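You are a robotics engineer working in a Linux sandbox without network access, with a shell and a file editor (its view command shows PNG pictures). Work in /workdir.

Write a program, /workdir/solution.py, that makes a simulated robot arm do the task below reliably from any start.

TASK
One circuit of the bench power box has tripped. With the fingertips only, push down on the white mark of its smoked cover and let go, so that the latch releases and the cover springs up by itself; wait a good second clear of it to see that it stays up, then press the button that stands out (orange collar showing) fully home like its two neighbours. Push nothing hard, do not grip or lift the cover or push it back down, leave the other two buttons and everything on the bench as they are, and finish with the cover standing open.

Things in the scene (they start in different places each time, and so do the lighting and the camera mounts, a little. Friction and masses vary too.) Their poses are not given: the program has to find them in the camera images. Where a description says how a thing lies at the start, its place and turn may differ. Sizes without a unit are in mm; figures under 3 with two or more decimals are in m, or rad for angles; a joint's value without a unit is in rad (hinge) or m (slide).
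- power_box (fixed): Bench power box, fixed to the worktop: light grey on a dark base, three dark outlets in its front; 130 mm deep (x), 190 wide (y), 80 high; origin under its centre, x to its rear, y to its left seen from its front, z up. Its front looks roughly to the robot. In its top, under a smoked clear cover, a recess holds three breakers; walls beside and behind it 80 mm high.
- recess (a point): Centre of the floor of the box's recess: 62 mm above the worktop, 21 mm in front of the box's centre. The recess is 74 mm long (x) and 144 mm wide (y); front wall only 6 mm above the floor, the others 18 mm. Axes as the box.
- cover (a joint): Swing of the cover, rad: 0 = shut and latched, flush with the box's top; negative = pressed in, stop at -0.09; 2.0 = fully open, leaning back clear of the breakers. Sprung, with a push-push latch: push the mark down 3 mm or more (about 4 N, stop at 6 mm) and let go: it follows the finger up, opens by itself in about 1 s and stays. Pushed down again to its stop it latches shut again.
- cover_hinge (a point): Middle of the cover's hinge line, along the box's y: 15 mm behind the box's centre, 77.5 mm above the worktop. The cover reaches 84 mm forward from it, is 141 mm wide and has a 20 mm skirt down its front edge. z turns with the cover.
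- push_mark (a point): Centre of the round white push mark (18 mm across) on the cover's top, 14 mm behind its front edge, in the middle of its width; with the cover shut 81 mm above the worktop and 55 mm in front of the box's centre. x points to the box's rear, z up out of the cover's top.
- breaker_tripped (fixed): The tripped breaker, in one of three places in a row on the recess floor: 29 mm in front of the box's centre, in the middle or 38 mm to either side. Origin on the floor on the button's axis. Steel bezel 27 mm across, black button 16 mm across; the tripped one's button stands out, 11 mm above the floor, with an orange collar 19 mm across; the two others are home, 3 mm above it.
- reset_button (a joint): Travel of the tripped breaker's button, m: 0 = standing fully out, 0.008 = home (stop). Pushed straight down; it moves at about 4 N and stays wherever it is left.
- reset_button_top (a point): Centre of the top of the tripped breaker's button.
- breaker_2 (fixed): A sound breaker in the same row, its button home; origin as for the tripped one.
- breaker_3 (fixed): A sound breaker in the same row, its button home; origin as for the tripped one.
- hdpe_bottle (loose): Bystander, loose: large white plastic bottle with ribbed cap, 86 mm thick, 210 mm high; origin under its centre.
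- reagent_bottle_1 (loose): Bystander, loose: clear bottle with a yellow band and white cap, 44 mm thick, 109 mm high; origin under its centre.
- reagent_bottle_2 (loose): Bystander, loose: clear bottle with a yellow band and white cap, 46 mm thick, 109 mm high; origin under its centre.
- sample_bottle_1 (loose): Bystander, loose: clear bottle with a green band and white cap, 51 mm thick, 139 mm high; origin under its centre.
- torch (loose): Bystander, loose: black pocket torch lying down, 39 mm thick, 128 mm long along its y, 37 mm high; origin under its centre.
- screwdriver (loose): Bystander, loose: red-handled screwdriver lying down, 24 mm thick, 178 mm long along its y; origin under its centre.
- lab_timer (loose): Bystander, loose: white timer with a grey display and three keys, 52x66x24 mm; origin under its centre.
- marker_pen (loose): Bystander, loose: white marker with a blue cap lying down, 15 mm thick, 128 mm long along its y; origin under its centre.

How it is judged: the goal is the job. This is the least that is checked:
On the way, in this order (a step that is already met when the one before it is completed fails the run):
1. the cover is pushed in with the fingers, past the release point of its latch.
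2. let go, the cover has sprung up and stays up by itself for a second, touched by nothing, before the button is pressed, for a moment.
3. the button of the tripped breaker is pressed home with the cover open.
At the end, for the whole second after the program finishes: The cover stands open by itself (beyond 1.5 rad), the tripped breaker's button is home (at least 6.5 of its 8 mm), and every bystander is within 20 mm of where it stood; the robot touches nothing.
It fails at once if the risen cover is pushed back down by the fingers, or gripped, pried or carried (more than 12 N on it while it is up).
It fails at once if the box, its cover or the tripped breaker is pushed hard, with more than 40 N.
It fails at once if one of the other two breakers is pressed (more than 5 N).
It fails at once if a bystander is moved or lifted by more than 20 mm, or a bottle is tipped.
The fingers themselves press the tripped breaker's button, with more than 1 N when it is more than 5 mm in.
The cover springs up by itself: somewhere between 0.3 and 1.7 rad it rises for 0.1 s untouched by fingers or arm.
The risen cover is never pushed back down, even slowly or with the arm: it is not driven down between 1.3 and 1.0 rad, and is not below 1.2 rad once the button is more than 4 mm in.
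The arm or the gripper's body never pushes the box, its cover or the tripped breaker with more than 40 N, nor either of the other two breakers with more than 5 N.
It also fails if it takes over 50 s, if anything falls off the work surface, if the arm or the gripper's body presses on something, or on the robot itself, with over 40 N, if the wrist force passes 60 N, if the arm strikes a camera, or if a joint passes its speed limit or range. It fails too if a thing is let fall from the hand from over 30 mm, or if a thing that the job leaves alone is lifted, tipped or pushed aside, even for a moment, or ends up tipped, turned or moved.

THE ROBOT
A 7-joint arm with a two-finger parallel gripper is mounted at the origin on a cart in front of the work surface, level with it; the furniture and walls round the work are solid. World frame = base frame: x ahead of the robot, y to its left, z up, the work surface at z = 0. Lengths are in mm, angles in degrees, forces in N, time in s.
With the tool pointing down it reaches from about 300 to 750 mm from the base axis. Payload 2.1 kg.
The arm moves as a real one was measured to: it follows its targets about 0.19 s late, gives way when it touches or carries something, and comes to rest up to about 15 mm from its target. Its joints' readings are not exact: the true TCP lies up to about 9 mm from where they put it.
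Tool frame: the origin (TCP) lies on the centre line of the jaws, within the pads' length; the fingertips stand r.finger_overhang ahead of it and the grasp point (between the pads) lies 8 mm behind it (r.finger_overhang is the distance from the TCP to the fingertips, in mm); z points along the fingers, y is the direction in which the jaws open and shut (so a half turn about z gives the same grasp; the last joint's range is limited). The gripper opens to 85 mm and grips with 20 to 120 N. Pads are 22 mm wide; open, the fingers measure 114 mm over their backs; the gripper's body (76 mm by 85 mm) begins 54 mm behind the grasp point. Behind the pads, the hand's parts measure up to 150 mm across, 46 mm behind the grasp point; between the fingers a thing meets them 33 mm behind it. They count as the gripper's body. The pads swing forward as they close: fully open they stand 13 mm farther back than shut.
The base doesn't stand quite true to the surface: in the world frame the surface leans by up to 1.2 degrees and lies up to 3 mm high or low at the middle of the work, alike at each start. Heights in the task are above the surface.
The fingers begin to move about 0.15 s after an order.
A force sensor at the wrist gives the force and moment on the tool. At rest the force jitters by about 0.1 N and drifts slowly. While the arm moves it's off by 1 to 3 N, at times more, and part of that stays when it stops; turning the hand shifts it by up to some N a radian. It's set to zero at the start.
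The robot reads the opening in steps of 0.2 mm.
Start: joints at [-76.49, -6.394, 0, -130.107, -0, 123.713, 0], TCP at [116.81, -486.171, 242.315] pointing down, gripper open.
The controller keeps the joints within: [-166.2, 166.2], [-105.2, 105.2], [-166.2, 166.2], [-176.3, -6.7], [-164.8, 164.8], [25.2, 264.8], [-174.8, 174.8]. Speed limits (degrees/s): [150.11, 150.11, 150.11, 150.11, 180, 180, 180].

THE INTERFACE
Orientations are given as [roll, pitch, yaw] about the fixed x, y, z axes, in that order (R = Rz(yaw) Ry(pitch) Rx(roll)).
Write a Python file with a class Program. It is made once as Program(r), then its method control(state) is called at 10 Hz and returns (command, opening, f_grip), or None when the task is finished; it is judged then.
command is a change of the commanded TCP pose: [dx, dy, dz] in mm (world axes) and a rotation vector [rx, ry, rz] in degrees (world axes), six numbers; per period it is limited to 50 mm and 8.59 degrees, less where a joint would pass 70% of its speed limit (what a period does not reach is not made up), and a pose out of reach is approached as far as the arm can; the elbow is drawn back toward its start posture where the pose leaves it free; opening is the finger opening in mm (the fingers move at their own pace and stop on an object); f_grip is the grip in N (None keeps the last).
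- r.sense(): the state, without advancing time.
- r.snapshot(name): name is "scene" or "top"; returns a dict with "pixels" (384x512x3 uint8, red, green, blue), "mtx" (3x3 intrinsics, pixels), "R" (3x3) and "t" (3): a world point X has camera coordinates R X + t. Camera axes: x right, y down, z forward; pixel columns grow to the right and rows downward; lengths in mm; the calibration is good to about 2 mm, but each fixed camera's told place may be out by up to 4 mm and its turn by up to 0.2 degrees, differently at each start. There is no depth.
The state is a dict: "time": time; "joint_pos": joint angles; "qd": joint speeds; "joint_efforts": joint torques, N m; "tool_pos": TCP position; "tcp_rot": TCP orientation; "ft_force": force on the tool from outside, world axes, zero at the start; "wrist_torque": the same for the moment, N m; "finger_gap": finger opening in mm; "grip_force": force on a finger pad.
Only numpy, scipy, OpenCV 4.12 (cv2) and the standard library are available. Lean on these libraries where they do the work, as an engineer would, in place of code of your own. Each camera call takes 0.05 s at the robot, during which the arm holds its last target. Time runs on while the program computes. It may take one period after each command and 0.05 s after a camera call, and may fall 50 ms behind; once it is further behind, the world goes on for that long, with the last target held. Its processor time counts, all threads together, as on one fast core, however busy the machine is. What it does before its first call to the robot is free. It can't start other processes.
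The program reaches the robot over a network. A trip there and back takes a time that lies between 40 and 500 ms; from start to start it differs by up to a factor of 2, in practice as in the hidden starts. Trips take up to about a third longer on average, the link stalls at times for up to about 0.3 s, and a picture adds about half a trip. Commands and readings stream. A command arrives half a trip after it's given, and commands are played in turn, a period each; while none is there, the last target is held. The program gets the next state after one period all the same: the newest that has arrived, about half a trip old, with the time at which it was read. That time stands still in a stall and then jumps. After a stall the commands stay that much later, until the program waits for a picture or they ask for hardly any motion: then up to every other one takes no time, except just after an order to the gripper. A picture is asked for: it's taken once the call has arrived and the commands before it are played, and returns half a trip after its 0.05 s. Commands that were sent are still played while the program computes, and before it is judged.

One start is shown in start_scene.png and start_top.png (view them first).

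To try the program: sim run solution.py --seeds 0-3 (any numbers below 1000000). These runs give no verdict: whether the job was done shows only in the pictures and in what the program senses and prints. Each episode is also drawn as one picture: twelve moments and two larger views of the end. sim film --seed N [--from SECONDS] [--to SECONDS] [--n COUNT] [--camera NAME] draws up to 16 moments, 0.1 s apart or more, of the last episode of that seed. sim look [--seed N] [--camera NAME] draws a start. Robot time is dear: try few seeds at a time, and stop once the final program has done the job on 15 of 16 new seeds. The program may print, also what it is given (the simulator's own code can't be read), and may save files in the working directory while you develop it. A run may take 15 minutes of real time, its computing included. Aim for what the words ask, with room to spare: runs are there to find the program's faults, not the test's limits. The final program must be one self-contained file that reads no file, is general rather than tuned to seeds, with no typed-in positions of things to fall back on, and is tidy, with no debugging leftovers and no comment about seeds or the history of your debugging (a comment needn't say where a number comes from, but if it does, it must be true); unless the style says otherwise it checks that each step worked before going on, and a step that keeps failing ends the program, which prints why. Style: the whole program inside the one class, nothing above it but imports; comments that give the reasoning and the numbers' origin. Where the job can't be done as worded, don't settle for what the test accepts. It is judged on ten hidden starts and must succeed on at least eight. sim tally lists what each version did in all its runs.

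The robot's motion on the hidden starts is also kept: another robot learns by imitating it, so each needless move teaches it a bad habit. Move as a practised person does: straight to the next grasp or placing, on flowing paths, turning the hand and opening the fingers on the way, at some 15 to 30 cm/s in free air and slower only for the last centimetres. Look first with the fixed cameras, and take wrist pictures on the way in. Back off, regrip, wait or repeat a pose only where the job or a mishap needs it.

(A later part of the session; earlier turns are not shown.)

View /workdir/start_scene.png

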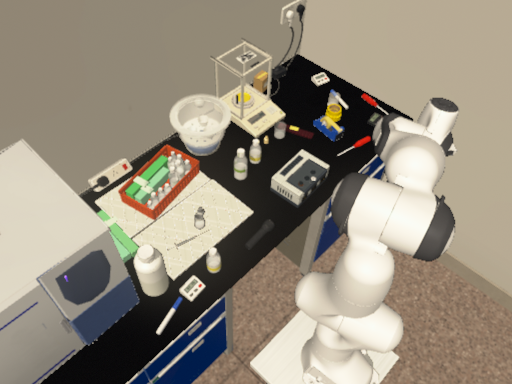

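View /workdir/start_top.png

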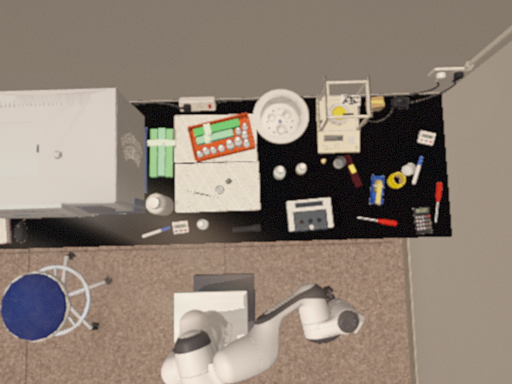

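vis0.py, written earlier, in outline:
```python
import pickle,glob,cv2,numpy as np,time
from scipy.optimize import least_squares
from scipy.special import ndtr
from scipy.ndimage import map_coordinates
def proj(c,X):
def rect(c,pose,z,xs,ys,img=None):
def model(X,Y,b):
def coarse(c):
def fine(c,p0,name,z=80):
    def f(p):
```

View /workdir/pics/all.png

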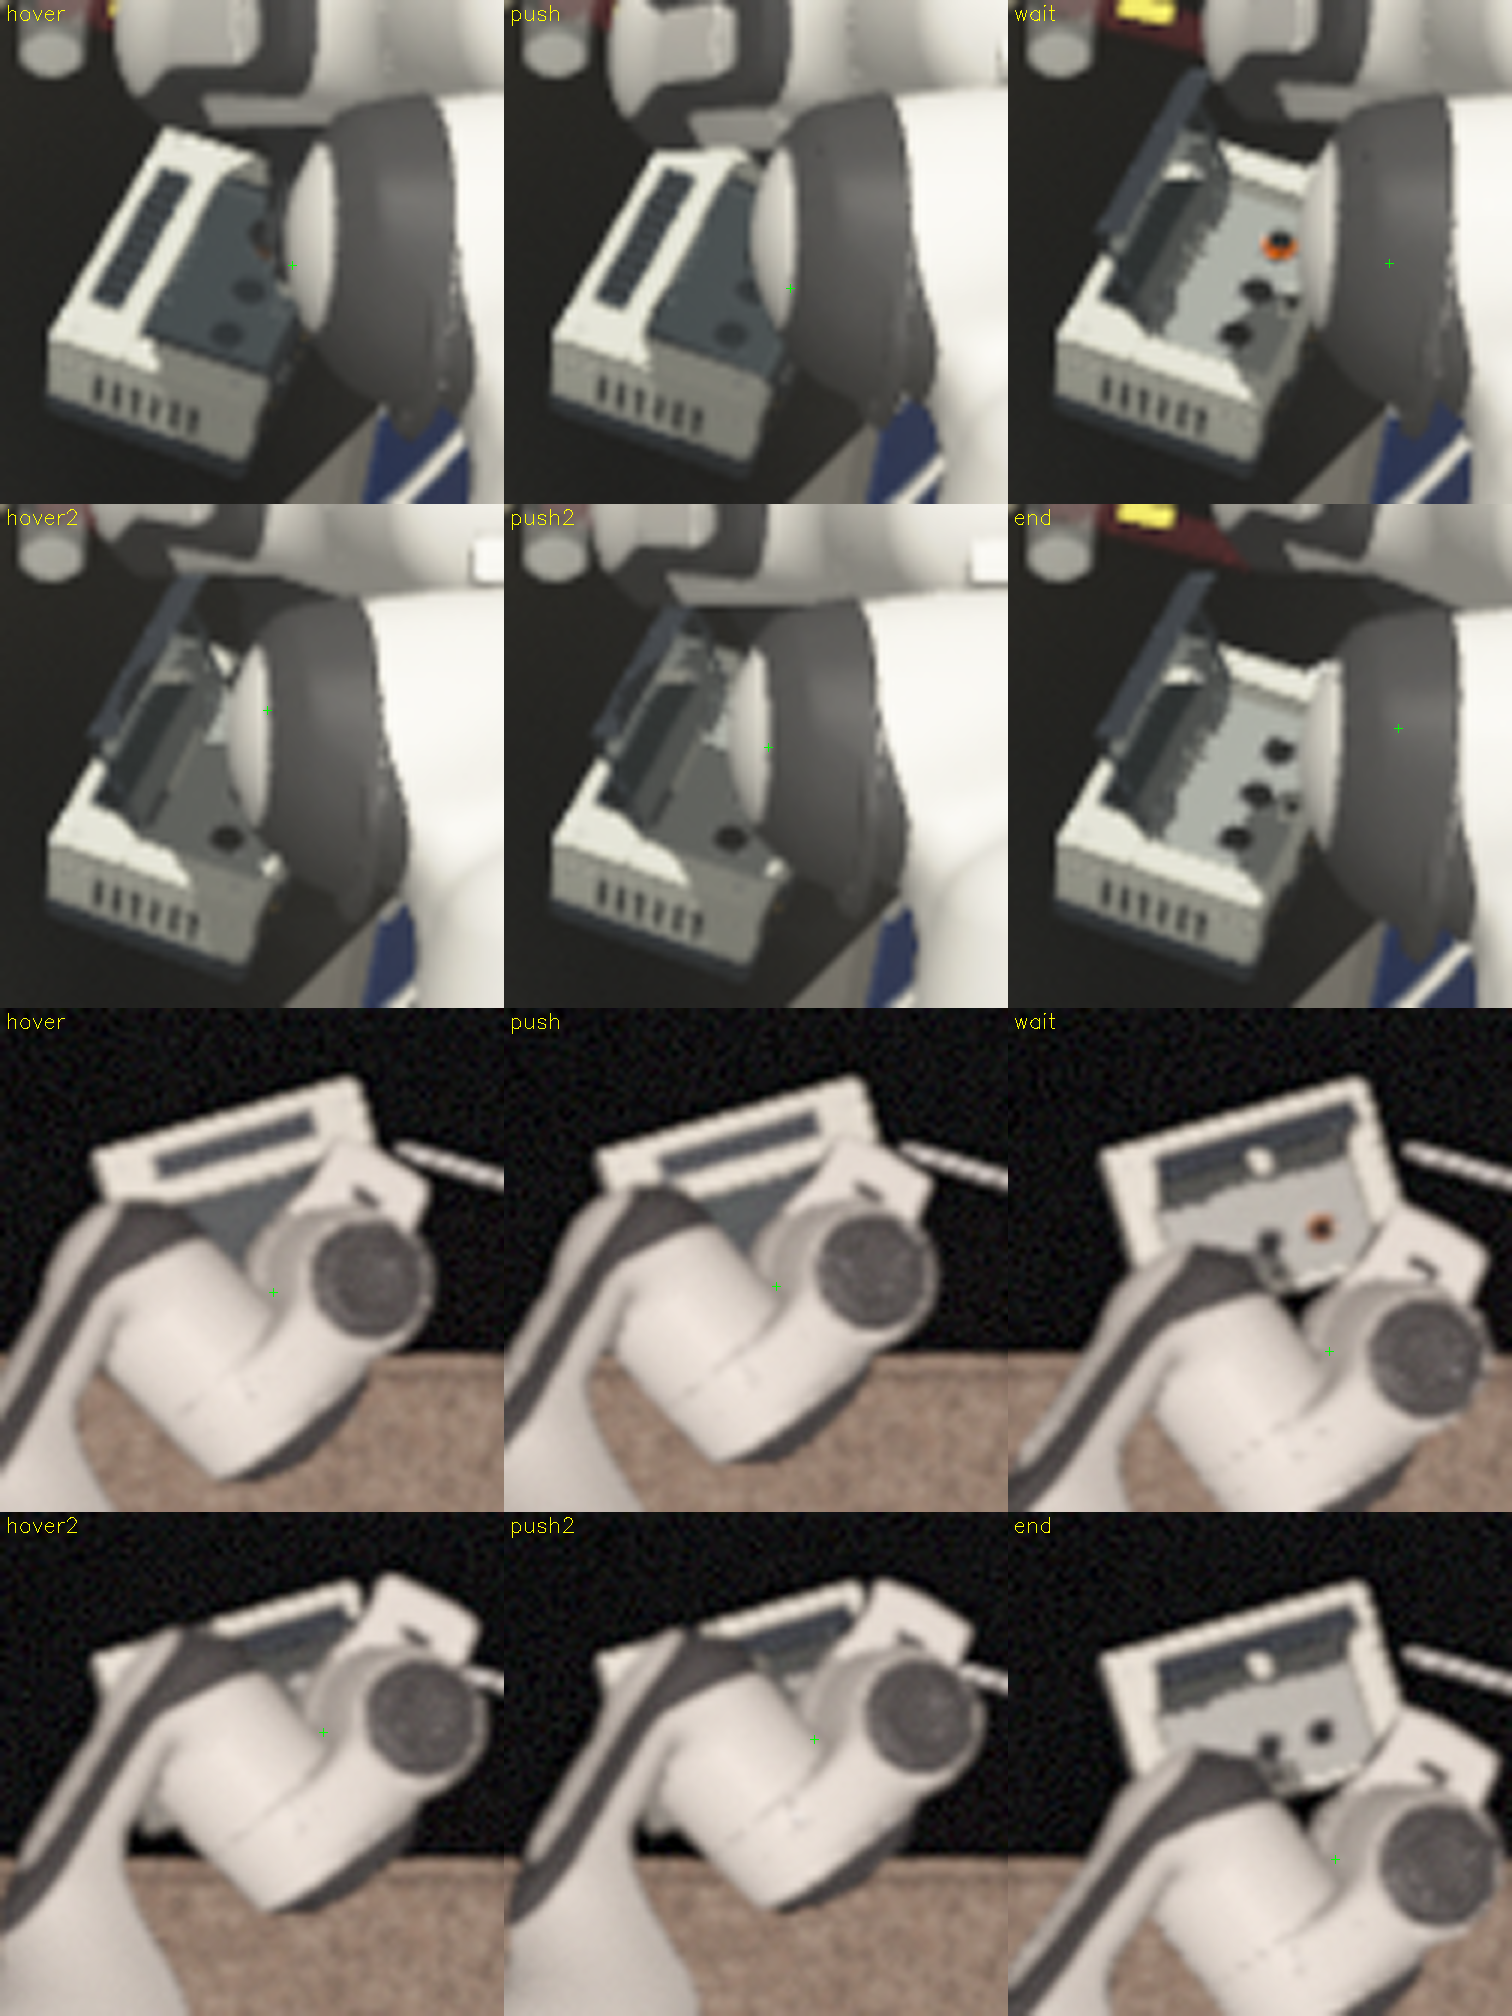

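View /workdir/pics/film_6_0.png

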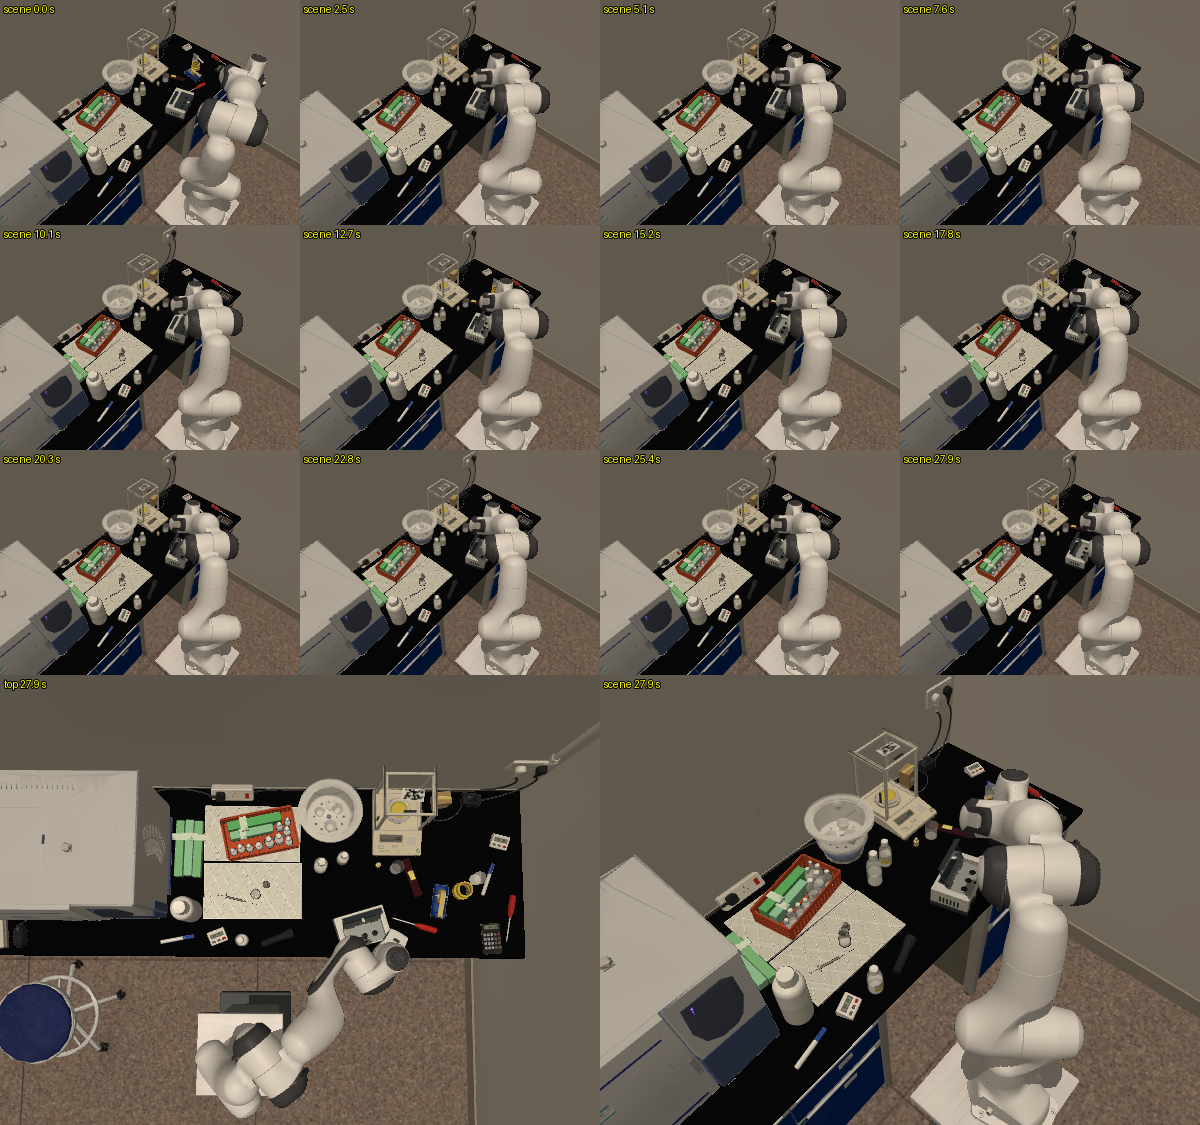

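```bash
cd /workdir; cat > an.py <<'E'
import pickle,glob,cv2,numpy as np,sys
from vis0 import *
from scipy.spatial.transform import Rotation as Rot
np.set_printoptions(precision=1,suppress=True,linewidth=200)
def cap(c,s,h):
    R=Rot.from_euler('xyz',s['tcp_rot'],degrees=True);C=s['tool_pos']-R.apply([0,0,h])
    g=np.arange(-80,80.1,1.);im=rect(c,(C[0],C[1],0),C[2],g,g).mean(2)
    k=np.arange(-42,43.);rr=np.hypot(*np.meshgrid(k,k));T=ndtr((rr-32)/2.5).astype(np.float32)
    m=cv2.matchTemplate(im,T,cv2.TM_CCOEFF_NORMED,mask=(rr<38).astype(np.float32));_,v,_,(j,i)=cv2.minMaxLoc(m)
    return np.array([i-38.,j-38.]),v,im
if __name__=='__main__':
  rows=[]
  for f in sorted(glob.glob('data/e*.pkl')):
    d=pickle.load(open(f,'rb'));print(f,d['fits']);row=[];r2=[]
    for tag,n,c,s in d['pics']:
        o,v,im=cap(c,s,370);print(tag,n,o,round(v,2))
        if tag in('start','wait'):row.append(cv2.cvtColor(cv2.resize(im,(400,400)),cv2.COLOR_GRAY2BGR))
        if tag in('wait','end'):r2.append(rect(c,d['fits'][n=='scene'],63,np.arange(80,-80,-.4),np.arange(80,-80,-.4))[...,::-1])
    rows+=[np.hstack(row),np.hstack(r2)]
    L=d['log'];u=None
    for l in L[::3]:
        e=l['tool_pos']-l['cmd'];u=l['cmd'][:2]/np.linalg.norm(l['cmd'][:2])
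        if f==sorted(glob.glob('data/e*.pkl'))[1]:print('%.1f'%l['time'],l['ph'],np.array([e[:2]@u,e[1]*u[0]-e[0]*u[1],e[2]]),l['joint_pos'],l['tcp_rot'],l['ft_force'])
  cv2.imwrite('pics/all.png',np.vstack(rows).clip(0,255).astype(np.uint8))
E
python3 an.py
```

View /workdir/pics/all.png

```text
data/e1799218890438285777.pkl [array([ 471.6, -448.6,    0.3]), array([ 461.9, -449.1,    0.3])]
start top [10.  7.] 0.9
start scene [-12.  33.] 0.72
hover top [4. 8.] 0.77
hover scene [ -3. -11.] 0.53
push top [4. 9.] 0.78
push scene [  7. -34.] 0.51
wait top [5. 7.] 0.82
wait scene [33. 22.] 0.61
hover2 top [4. 8.] 0.8
hover2 scene [-22.  31.] 0.44
push2 top [4. 8.] 0.79
push2 scene [-18. -18.] 0.53
end top [5. 8.] 0.79
end scene [-20.  30.] 0.65
data/e1799218890459582682.pkl [array([ 476.5, -431.8,   -0.2]), array([ 481.5, -434.2,   -0.2])]
start top [ 6. 12.] 0.93
start scene [-3. 36.] 0.71
hover top [-1. 11.] 0.94
hover scene [ -2. -38.] 0.41
push top [-1. 11.] 0.94
push scene [28.  2.] 0.53
wait top [ 0. 11.] 0.92
wait scene [ 36. -37.] 0.54
hover2 top [-1. 10.] 0.94
hover2 scene [ -9. -19.] 0.52
push2 top [-2. 10.] 0.94
push2 scene [ -6. -21.] 0.47
end top [ 0. 11.] 0.91
end scene [18.  2.] 0.54
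0.0 go [-0.  -0.3  0.1] [ -76.5   -6.3    0.  -130.1    0.   123.7   -0. ] [-180.     0.1  -76.5] [0. 0. 0.]
0.6 go [ -0.9 -14.1   5.6] [ -76.5   -6.3   -0.  -130.1   -0.   123.7   -0. ] [180.    0.1 -76.5] [-0.   0.1 -0.1]
0.9 go [ -9.3 -49.8  20.7] [ -76.    -6.1    0.5 -130.2   -0.   123.7   -0.7] [180.    0.5 -74.8] [-1.2  0.  -0.2]
1.2 go [-25.7 -76.9  34.4] [ -73.4   -4.4    2.6 -130.7    0.   125.6   -4.5] [179.8   0.6 -66.3] [-0.8  0.4  0.3]
1.5 go [-43.3 -79.9  37.2] [ -69.    -0.5    6.  -130.7    0.   129.7  -11. ] [-180.     0.5  -52. ] [-0.8  0.8  0.3]
1.8 go [-48.2 -60.1  31.7] [ -64.1    5.7    9.3 -128.1   -0.7  133.3  -18.8] [-179.5    0.2  -35.6] [0.7 1.3 2.4]
2.1 go [-34.3 -31.1  18.3] [ -59.9   12.9   11.3 -122.9   -2.9  135.   -25.4] [-179.4    0.2  -21.4] [-0.7  2.4 -0.6]
2.4 go [-15.5  -5.1   3.7] [ -56.9   17.9   11.6 -118.5   -4.2  135.3  -29.7] [-179.2    0.3  -13.1] [ 0.2 -0.2 -0.2]
2.7 hold [-7.4  3.5 -0.7] [ -55.9   19.5   11.5 -116.8   -4.4  135.3  -31.3] [-179.     0.1  -10.6] [0.3 0.6 0.1]
3.0 hold [-6.4  1.3 -0.4] [ -55.    19.5   10.4 -116.7   -4.4  135.3  -31.8] [-179.4    0.2  -10.3] [0.4 0.7 0.1]
3.3 hold [-6.3  0.5 -0.8] [ -53.9   19.5    9.4 -116.6   -4.4  135.3  -31.9] [-179.6    0.4  -10.1] [ 0.2  0.8 -0.2]
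3.6 hold [-6.1 -0.5 -1. ] [ -53.    19.5    8.4 -116.6   -4.4  135.3  -32. ] [-179.9    0.6   -9.9] [ 0.5  0.8 -0.2]
4.2 corr [-11.4  -1.6  -2.1] [ -52.    19.5    7.4 -116.6   -4.1  135.3  -32.2] [180.    0.7  -9.9] [ 0.3  0.8 -0.1]
4.5 corr [-8.2 -1.5 -0.1] [ -51.4   19.7    6.8 -116.    -3.9  135.3  -32.4] [179.8   0.4  -9.9] [0.3 0.9 0.4]
4.8 corr [-5.5 -0.9 -0.2] [ -50.7   20.     6.1 -115.6   -3.6  135.3  -32.5] [179.7   0.3  -9.9] [0.3 0.8 0.1]
5.1 corr [-5.4 -1.  -0.5] [ -50.2   20.     5.5 -115.5   -3.3  135.3  -32.7] [179.7   0.3  -9.9] [ 0.2  0.8 -0.1]
5.4 corr [-5.3 -1.  -0.5] [ -49.7   20.     5.  -115.5   -3.   135.3  -32.9] [179.7   0.3  -9.9] [0.2 0.7 0.1]
5.7 push [-5.3 -1.   1.4] [ -49.2   20.     4.6 -115.5   -2.8  135.3  -33.1] [179.7   0.3  -9.9] [0.2 0.7 0. ]
6.0 push [-5.6 -1.   3.5] [ -48.8   20.1    4.1 -115.5   -2.6  135.3  -33.2] [179.8   0.4  -9.9] [-0.2  0.4  0.3]
6.3 push [-6.7 -1.   3.6] [ -48.5   20.4    3.8 -115.5   -2.5  135.3  -33.3] [179.9   0.6  -9.9] [ 0.3  0.6 -0.2]
6.6 push [-7.4 -1.   3.8] [ -48.1   20.6    3.4 -115.5   -2.3  135.4  -33.4] [-179.9    0.8   -9.9] [ 0.3  0.8 -0.1]
6.9 push [-7.2 -0.9  3.9] [ -47.9   20.9    3.2 -115.5   -2.2  135.7  -33.5] [-179.9    0.8   -9.9] [ 0.3  0.7 -0.1]
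7.2 push [-7.  -0.9  4. ] [ -47.6   21.3    2.9 -115.5   -2.1  136.   -33.6] [-179.9    0.8   -9.9] [ 0.   0.7 -0.1]
7.5 push [-6.7 -0.9  4. ] [ -47.4   21.6    2.7 -115.5   -2.   136.3  -33.6] [-179.9    0.8   -9.9] [0.2 0.6 0.4]
7.8 push [-6.5 -0.8  4.1] [ -47.2   21.9    2.5 -115.5   -1.9  136.7  -33.7] [-179.9    0.8   -9.9] [0.  0.6 0.6]
8.1 push [-6.4 -0.8  4.2] [ -47.1   22.2    2.3 -115.5   -1.8  137.   -33.7] [-179.9    0.8   -9.9] [0.2 0.7 0.2]
8.4 push [-6.3 -0.8  6. ] [ -46.9   22.4    2.2 -115.5   -1.7  137.1  -33.8] [-179.9    0.8   -9.9] [-0.1  1.2  1.9]
8.7 push [-6.3 -0.8  8.7] [ -46.8   22.4    2.  -115.5   -1.7  137.2  -33.8] [-179.9    0.8   -9.9] [-0.8  1.6  3.3]
9.0 push [-6.3 -0.9 10.1] [ -46.7   22.6    1.9 -115.5   -1.6  137.3  -33.9] [-179.9    0.8   -9.9] [-1.   1.6  3.4]
9.3 push [-6.3 -0.9 10.1] [ -46.6   22.9    1.8 -115.5   -1.6  137.6  -33.9] [-179.8    0.8   -9.9] [-0.8  2.   3.7]
9.6 push [-6.2 -0.9 11.6] [ -46.5   23.1    1.7 -115.5   -1.5  137.8  -33.9] [-179.8    0.8   -9.9] [-2.2  3.1  7.1]
9.9 push [-6.2 -0.9 14.6] [ -46.5   23.1    1.6 -115.5   -1.5  137.8  -34. ] [-179.8    0.8   -9.9] [-2.2  2.9  7.5]
10.2 hold [-6.2 -0.9 16.5] [ -46.4   23.1    1.6 -115.5   -1.4  137.8  -34. ] [-179.8    0.8   -9.9] [-2.4  3.2  8.8]
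10.5 hold [-6.2 -0.9 16.5] [ -46.3   23.1    1.5 -115.5   -1.4  137.8  -34. ] [-179.8    0.8   -9.8] [-2.8  3.4  9.7]
10.8 hold [-6.2 -0.9 16.5] [ -46.3   23.1    1.5 -115.5   -1.4  137.8  -34.1] [-179.8    0.8   -9.8] [-2.8  3.4  9.8]
11.4 up [-6.2 -1.   0.5] [ -46.2   23.1    1.4 -115.5   -1.3  137.8  -34.1] [-179.8    0.8   -9.8] [-2.7  3.5  9.9]
11.7 up [ -5.   -0.3 -15.4] [ -46.2   23.     1.4 -115.5   -1.3  137.8  -34.1] [-179.9    0.8   -9.8] [-2.5  2.7  2.9]
12.0 up [ 26.4  20.1 -19.1] [ -46.2   22.1    1.4 -115.4   -1.2  137.8  -34.1] [179.6  -0.1  -9.9] [0.1 1.9 2.5]
12.3 up [ 35.3  22.8 -16.5] [ -46.2   19.8    0.4 -117.2   -0.8  137.7  -35.6] [179.3  -0.4  -9.7] [2.5 1.5 0.9]
12.6 hold [11.2  0.1 -5.2] [ -47.4   15.3   -0.5 -122.1   -0.7  137.7  -37.5] [179.3   0.1  -9.9] [-0.2  0.6  0.7]
12.9 hold [ 5.6 -0.8 -5.3] [ -47.5   14.6   -0.5 -123.    -0.7  137.7  -37.6] [179.4   0.3  -9.9] [ 0.5  0.8 -0.1]
13.2 hold [ 5.5 -0.8 -5.4] [ -47.5   14.6   -0.5 -123.    -0.7  137.7  -37.6] [179.5   0.3  -9.9] [0.2 0.7 0.2]
13.5 hold [ 5.5 -0.8 -5.4] [ -47.5   14.6   -0.5 -123.    -0.7  137.7  -37.6] [179.5   0.3  -9.9] [0.4 0.6 0.1]
13.8 hold [ 5.5 -0.8 -5.4] [ -47.5   14.6   -0.5 -123.    -0.7  137.7  -37.6] [179.5   0.3  -9.9] [0.4 0.6 0. ]
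14.1 hold [ 5.5 -0.8 -5.4] [ -47.5   14.6   -0.5 -123.    -0.7  137.7  -37.6] [179.5   0.3  -9.9] [0.3 0.6 0.1]
14.4 go [ 5.1 -1.5 -5.3] [ -47.5   14.6   -0.5 -123.    -0.7  137.7  -37.6] [179.5   0.3  -9.9] [ 0.3  0.7 -0. ]
14.9 go [ -8.2 -25.9   0.9] [ -47.5   14.6   -0.5 -123.    -0.7  137.7  -37.6] [179.5   0.3  -9.9] [0.1 0.6 0.1]
15.2 go [-32.1 -49.2  11.2] [ -46.9   14.8    0.4 -122.8   -0.7  137.7  -37. ] [179.6   0.1  -9. ] [-1.1  0.6 -0.4]
15.5 go [-19.  -17.9   7.1] [ -43.8   18.1    1.6 -119.1   -0.7  137.7  -33. ] [179.7  -0.4  -8.7] [0.3 1.5 0.2]
15.8 hold [-4.4  0.4 -2.1] [ -42.2   21.1    1.8 -116.1   -0.7  137.7  -31.3] [179.8  -0.6  -8.8] [ 0.7  0.7 -0.3]
16.1 hold [-2.1  0.4 -1.9] [ -42.2   21.4    1.8 -115.7   -0.7  137.7  -31.3] [179.8  -0.7  -8.8] [-0.1  0.5 -0.1]
16.4 hold [-2.   0.4 -1.8] [ -42.2   21.4    1.8 -115.7   -0.7  137.7  -31.3] [179.8  -0.7  -8.8] [0.1 0.6 0.1]
16.7 hold [-2.   0.4 -1.8] [ -42.2   21.4    1.8 -115.7   -0.7  137.7  -31.3] [179.8  -0.7  -8.8] [0.2 0.7 0.1]
17.3 corr [ 1.8  1.2 -3.4] [ -42.2   21.4    1.8 -115.7   -0.7  137.7  -31.3] [179.8  -0.7  -8.8] [0.  0.7 0. ]
17.6 corr [ 2.2  0.7 -3.6] [ -42.2   21.4    1.7 -115.7   -0.7  137.7  -31.3] [179.8  -0.7  -8.8] [0.1 0.7 0.1]
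17.9 corr [ 2.2  0.1 -3.6] [ -42.2   21.4    1.7 -115.7   -0.7  137.7  -31.3] [179.7  -0.7  -8.9] [ 0.3  0.8 -0. ]
18.2 corr [ 2.2 -0.1 -3.6] [ -42.2   21.4    1.6 -115.7   -0.7  137.7  -31.3] [179.7  -0.7  -8.9] [0.3 0.8 0.1]
18.5 corr [ 2.2 -0.3 -3.6] [ -42.2   21.4    1.6 -115.7   -0.7  137.7  -31.3] [179.7  -0.7  -8.9] [0.1 0.7 0.1]
18.8 push [ 2.2 -0.5 -1.7] [ -42.2   21.4    1.6 -115.7   -0.7  137.7  -31.3] [179.7  -0.7  -8.9] [0.2 0.6 0. ]
19.1 push [ 2.2 -0.5  1.3] [ -42.1   21.4    1.5 -115.7   -0.7  137.7  -31.3] [179.7  -0.6  -8.9] [0.3 0.8 0. ]
19.4 push [ 1.9 -0.6  3.6] [ -42.1   21.4    1.4 -115.7   -0.7  137.7  -31.3] [179.7  -0.6  -8.9] [ 0.6  0.4 -0. ]
19.7 push [ 0.8 -0.6  3.6] [ -42.    21.7    1.4 -115.7   -0.7  137.7  -31.3] [179.9  -0.3  -8.9] [-0.   0.3  0.3]
20.0 push [-0.3 -0.7  3.8] [ -42.    22.     1.3 -115.7   -0.7  137.7  -31.3] [180.   -0.1  -8.9] [0.2 0.6 0.1]
20.3 push [-1.4 -0.7  4.1] [ -41.9   22.2    1.3 -115.7   -0.7  137.7  -31.3] [-179.9    0.1   -8.9] [ 0.2  0.6 -0.2]
20.6 push [-2.5 -0.7  4.3] [ -41.9   22.5    1.3 -115.7   -0.7  137.7  -31.3] [-179.8    0.4   -8.9] [ 0.1  0.5 -0.1]
20.9 push [-3.5 -0.7  4.6] [ -41.9   22.8    1.2 -115.7   -0.7  137.8  -31.3] [-179.6    0.6   -8.9] [ 0.1  0.  -0.1]
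21.2 push [-3.5 -0.7  4.7] [ -41.8   23.1    1.2 -115.7   -0.7  138.   -31.3] [-179.6    0.6   -8.9] [ 0.2  0.8 -0.2]
21.5 push [-3.5 -0.7  6.9] [ -41.8   23.2    1.2 -115.7   -0.7  138.1  -31.3] [-179.6    0.6   -8.9] [-1.   1.6  3. ]
21.8 push [-3.5 -0.8  9.9] [ -41.8   23.2    1.2 -115.7   -0.7  138.1  -31.3] [-179.6    0.6   -8.9] [-0.9  1.7  4. ]
22.1 push [-3.5 -0.8 11.3] [ -41.8   23.3    1.2 -115.7   -0.7  138.3  -31.3] [-179.6    0.6   -8.9] [-0.8  1.9  4. ]
22.4 push [-3.4 -0.8 11. ] [ -41.8   23.7    1.1 -115.7   -0.7  138.6  -31.3] [-179.6    0.6   -8.9] [-1.   1.9  4. ]
22.7 push [-3.4 -0.8 11. ] [ -41.8   24.     1.1 -115.7   -0.7  139.   -31.3] [-179.6    0.7   -8.9] [-1.7  1.9  7.4]
23.0 push [-3.4 -0.8 14. ] [ -41.7   24.     1.1 -115.7   -0.7  139.   -31.3] [-179.6    0.7   -8.9] [-2.1  2.7  7.4]
23.3 push [-3.4 -0.8 16.9] [ -41.7   24.     1.1 -115.7   -0.7  139.   -31.3] [-179.6    0.6   -8.9] [-2.4  3.1  9. ]
23.6 hold [-3.4 -0.8 16.8] [ -41.7   24.     1.1 -115.7   -0.7  139.   -31.3] [-179.6    0.6   -8.9] [-2.8  3.4 10.7]
23.9 hold [-3.4 -0.8 16.8] [ -41.7   24.     1.1 -115.7   -0.7  139.   -31.3] [-179.6    0.6   -8.9] [-2.8  3.3 10.8]
24.2 up [-3.4 -0.8 15.1] [ -41.7   24.     1.1 -115.7   -0.7  139.   -31.3] [-179.6    0.6   -8.9] [-2.8  3.4 10.8]
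24.8 up [ -3.4  -0.8 -11.4] [ -41.7   24.     1.1 -115.7   -0.7  139.   -31.3] [-179.6    0.6   -8.9] [-2.6  3.4 10.5]
25.1 up [  2.7   6.9 -18.6] [ -41.7   23.9    1.1 -115.6   -0.7  139.   -31.3] [-179.8    0.4   -8.9] [0.5 0.6 0.3]
25.4 up [ 30.   51.1 -53.9] [ -41.7   23.2    0.7 -115.6   -0.7  139.   -31.3] [179.7  -0.1  -9.3] [ 0.7  1.6 -0.5]
25.7 up [ 28.9  31.6 -38. ] [ -43.6   17.7   -1.2 -118.1   -0.6  136.3  -34.6] [179.    0.   -9.7] [ 0.9 -0.6 -0.9]
26.0 up [11.6 -3.6 -1.6] [ -46.2   11.4   -2.1 -121.2   -0.4  133.5  -37.9] [178.8  -0.3 -10. ] [-0.6  0.6  0.7]
26.3 up [ 5.5 -3.4 -3.5] [ -46.2   10.9   -2.1 -122.2   -0.4  133.5  -37.9] [179.1   0.  -10. ] [ 0.6  0.5 -0.1]
```

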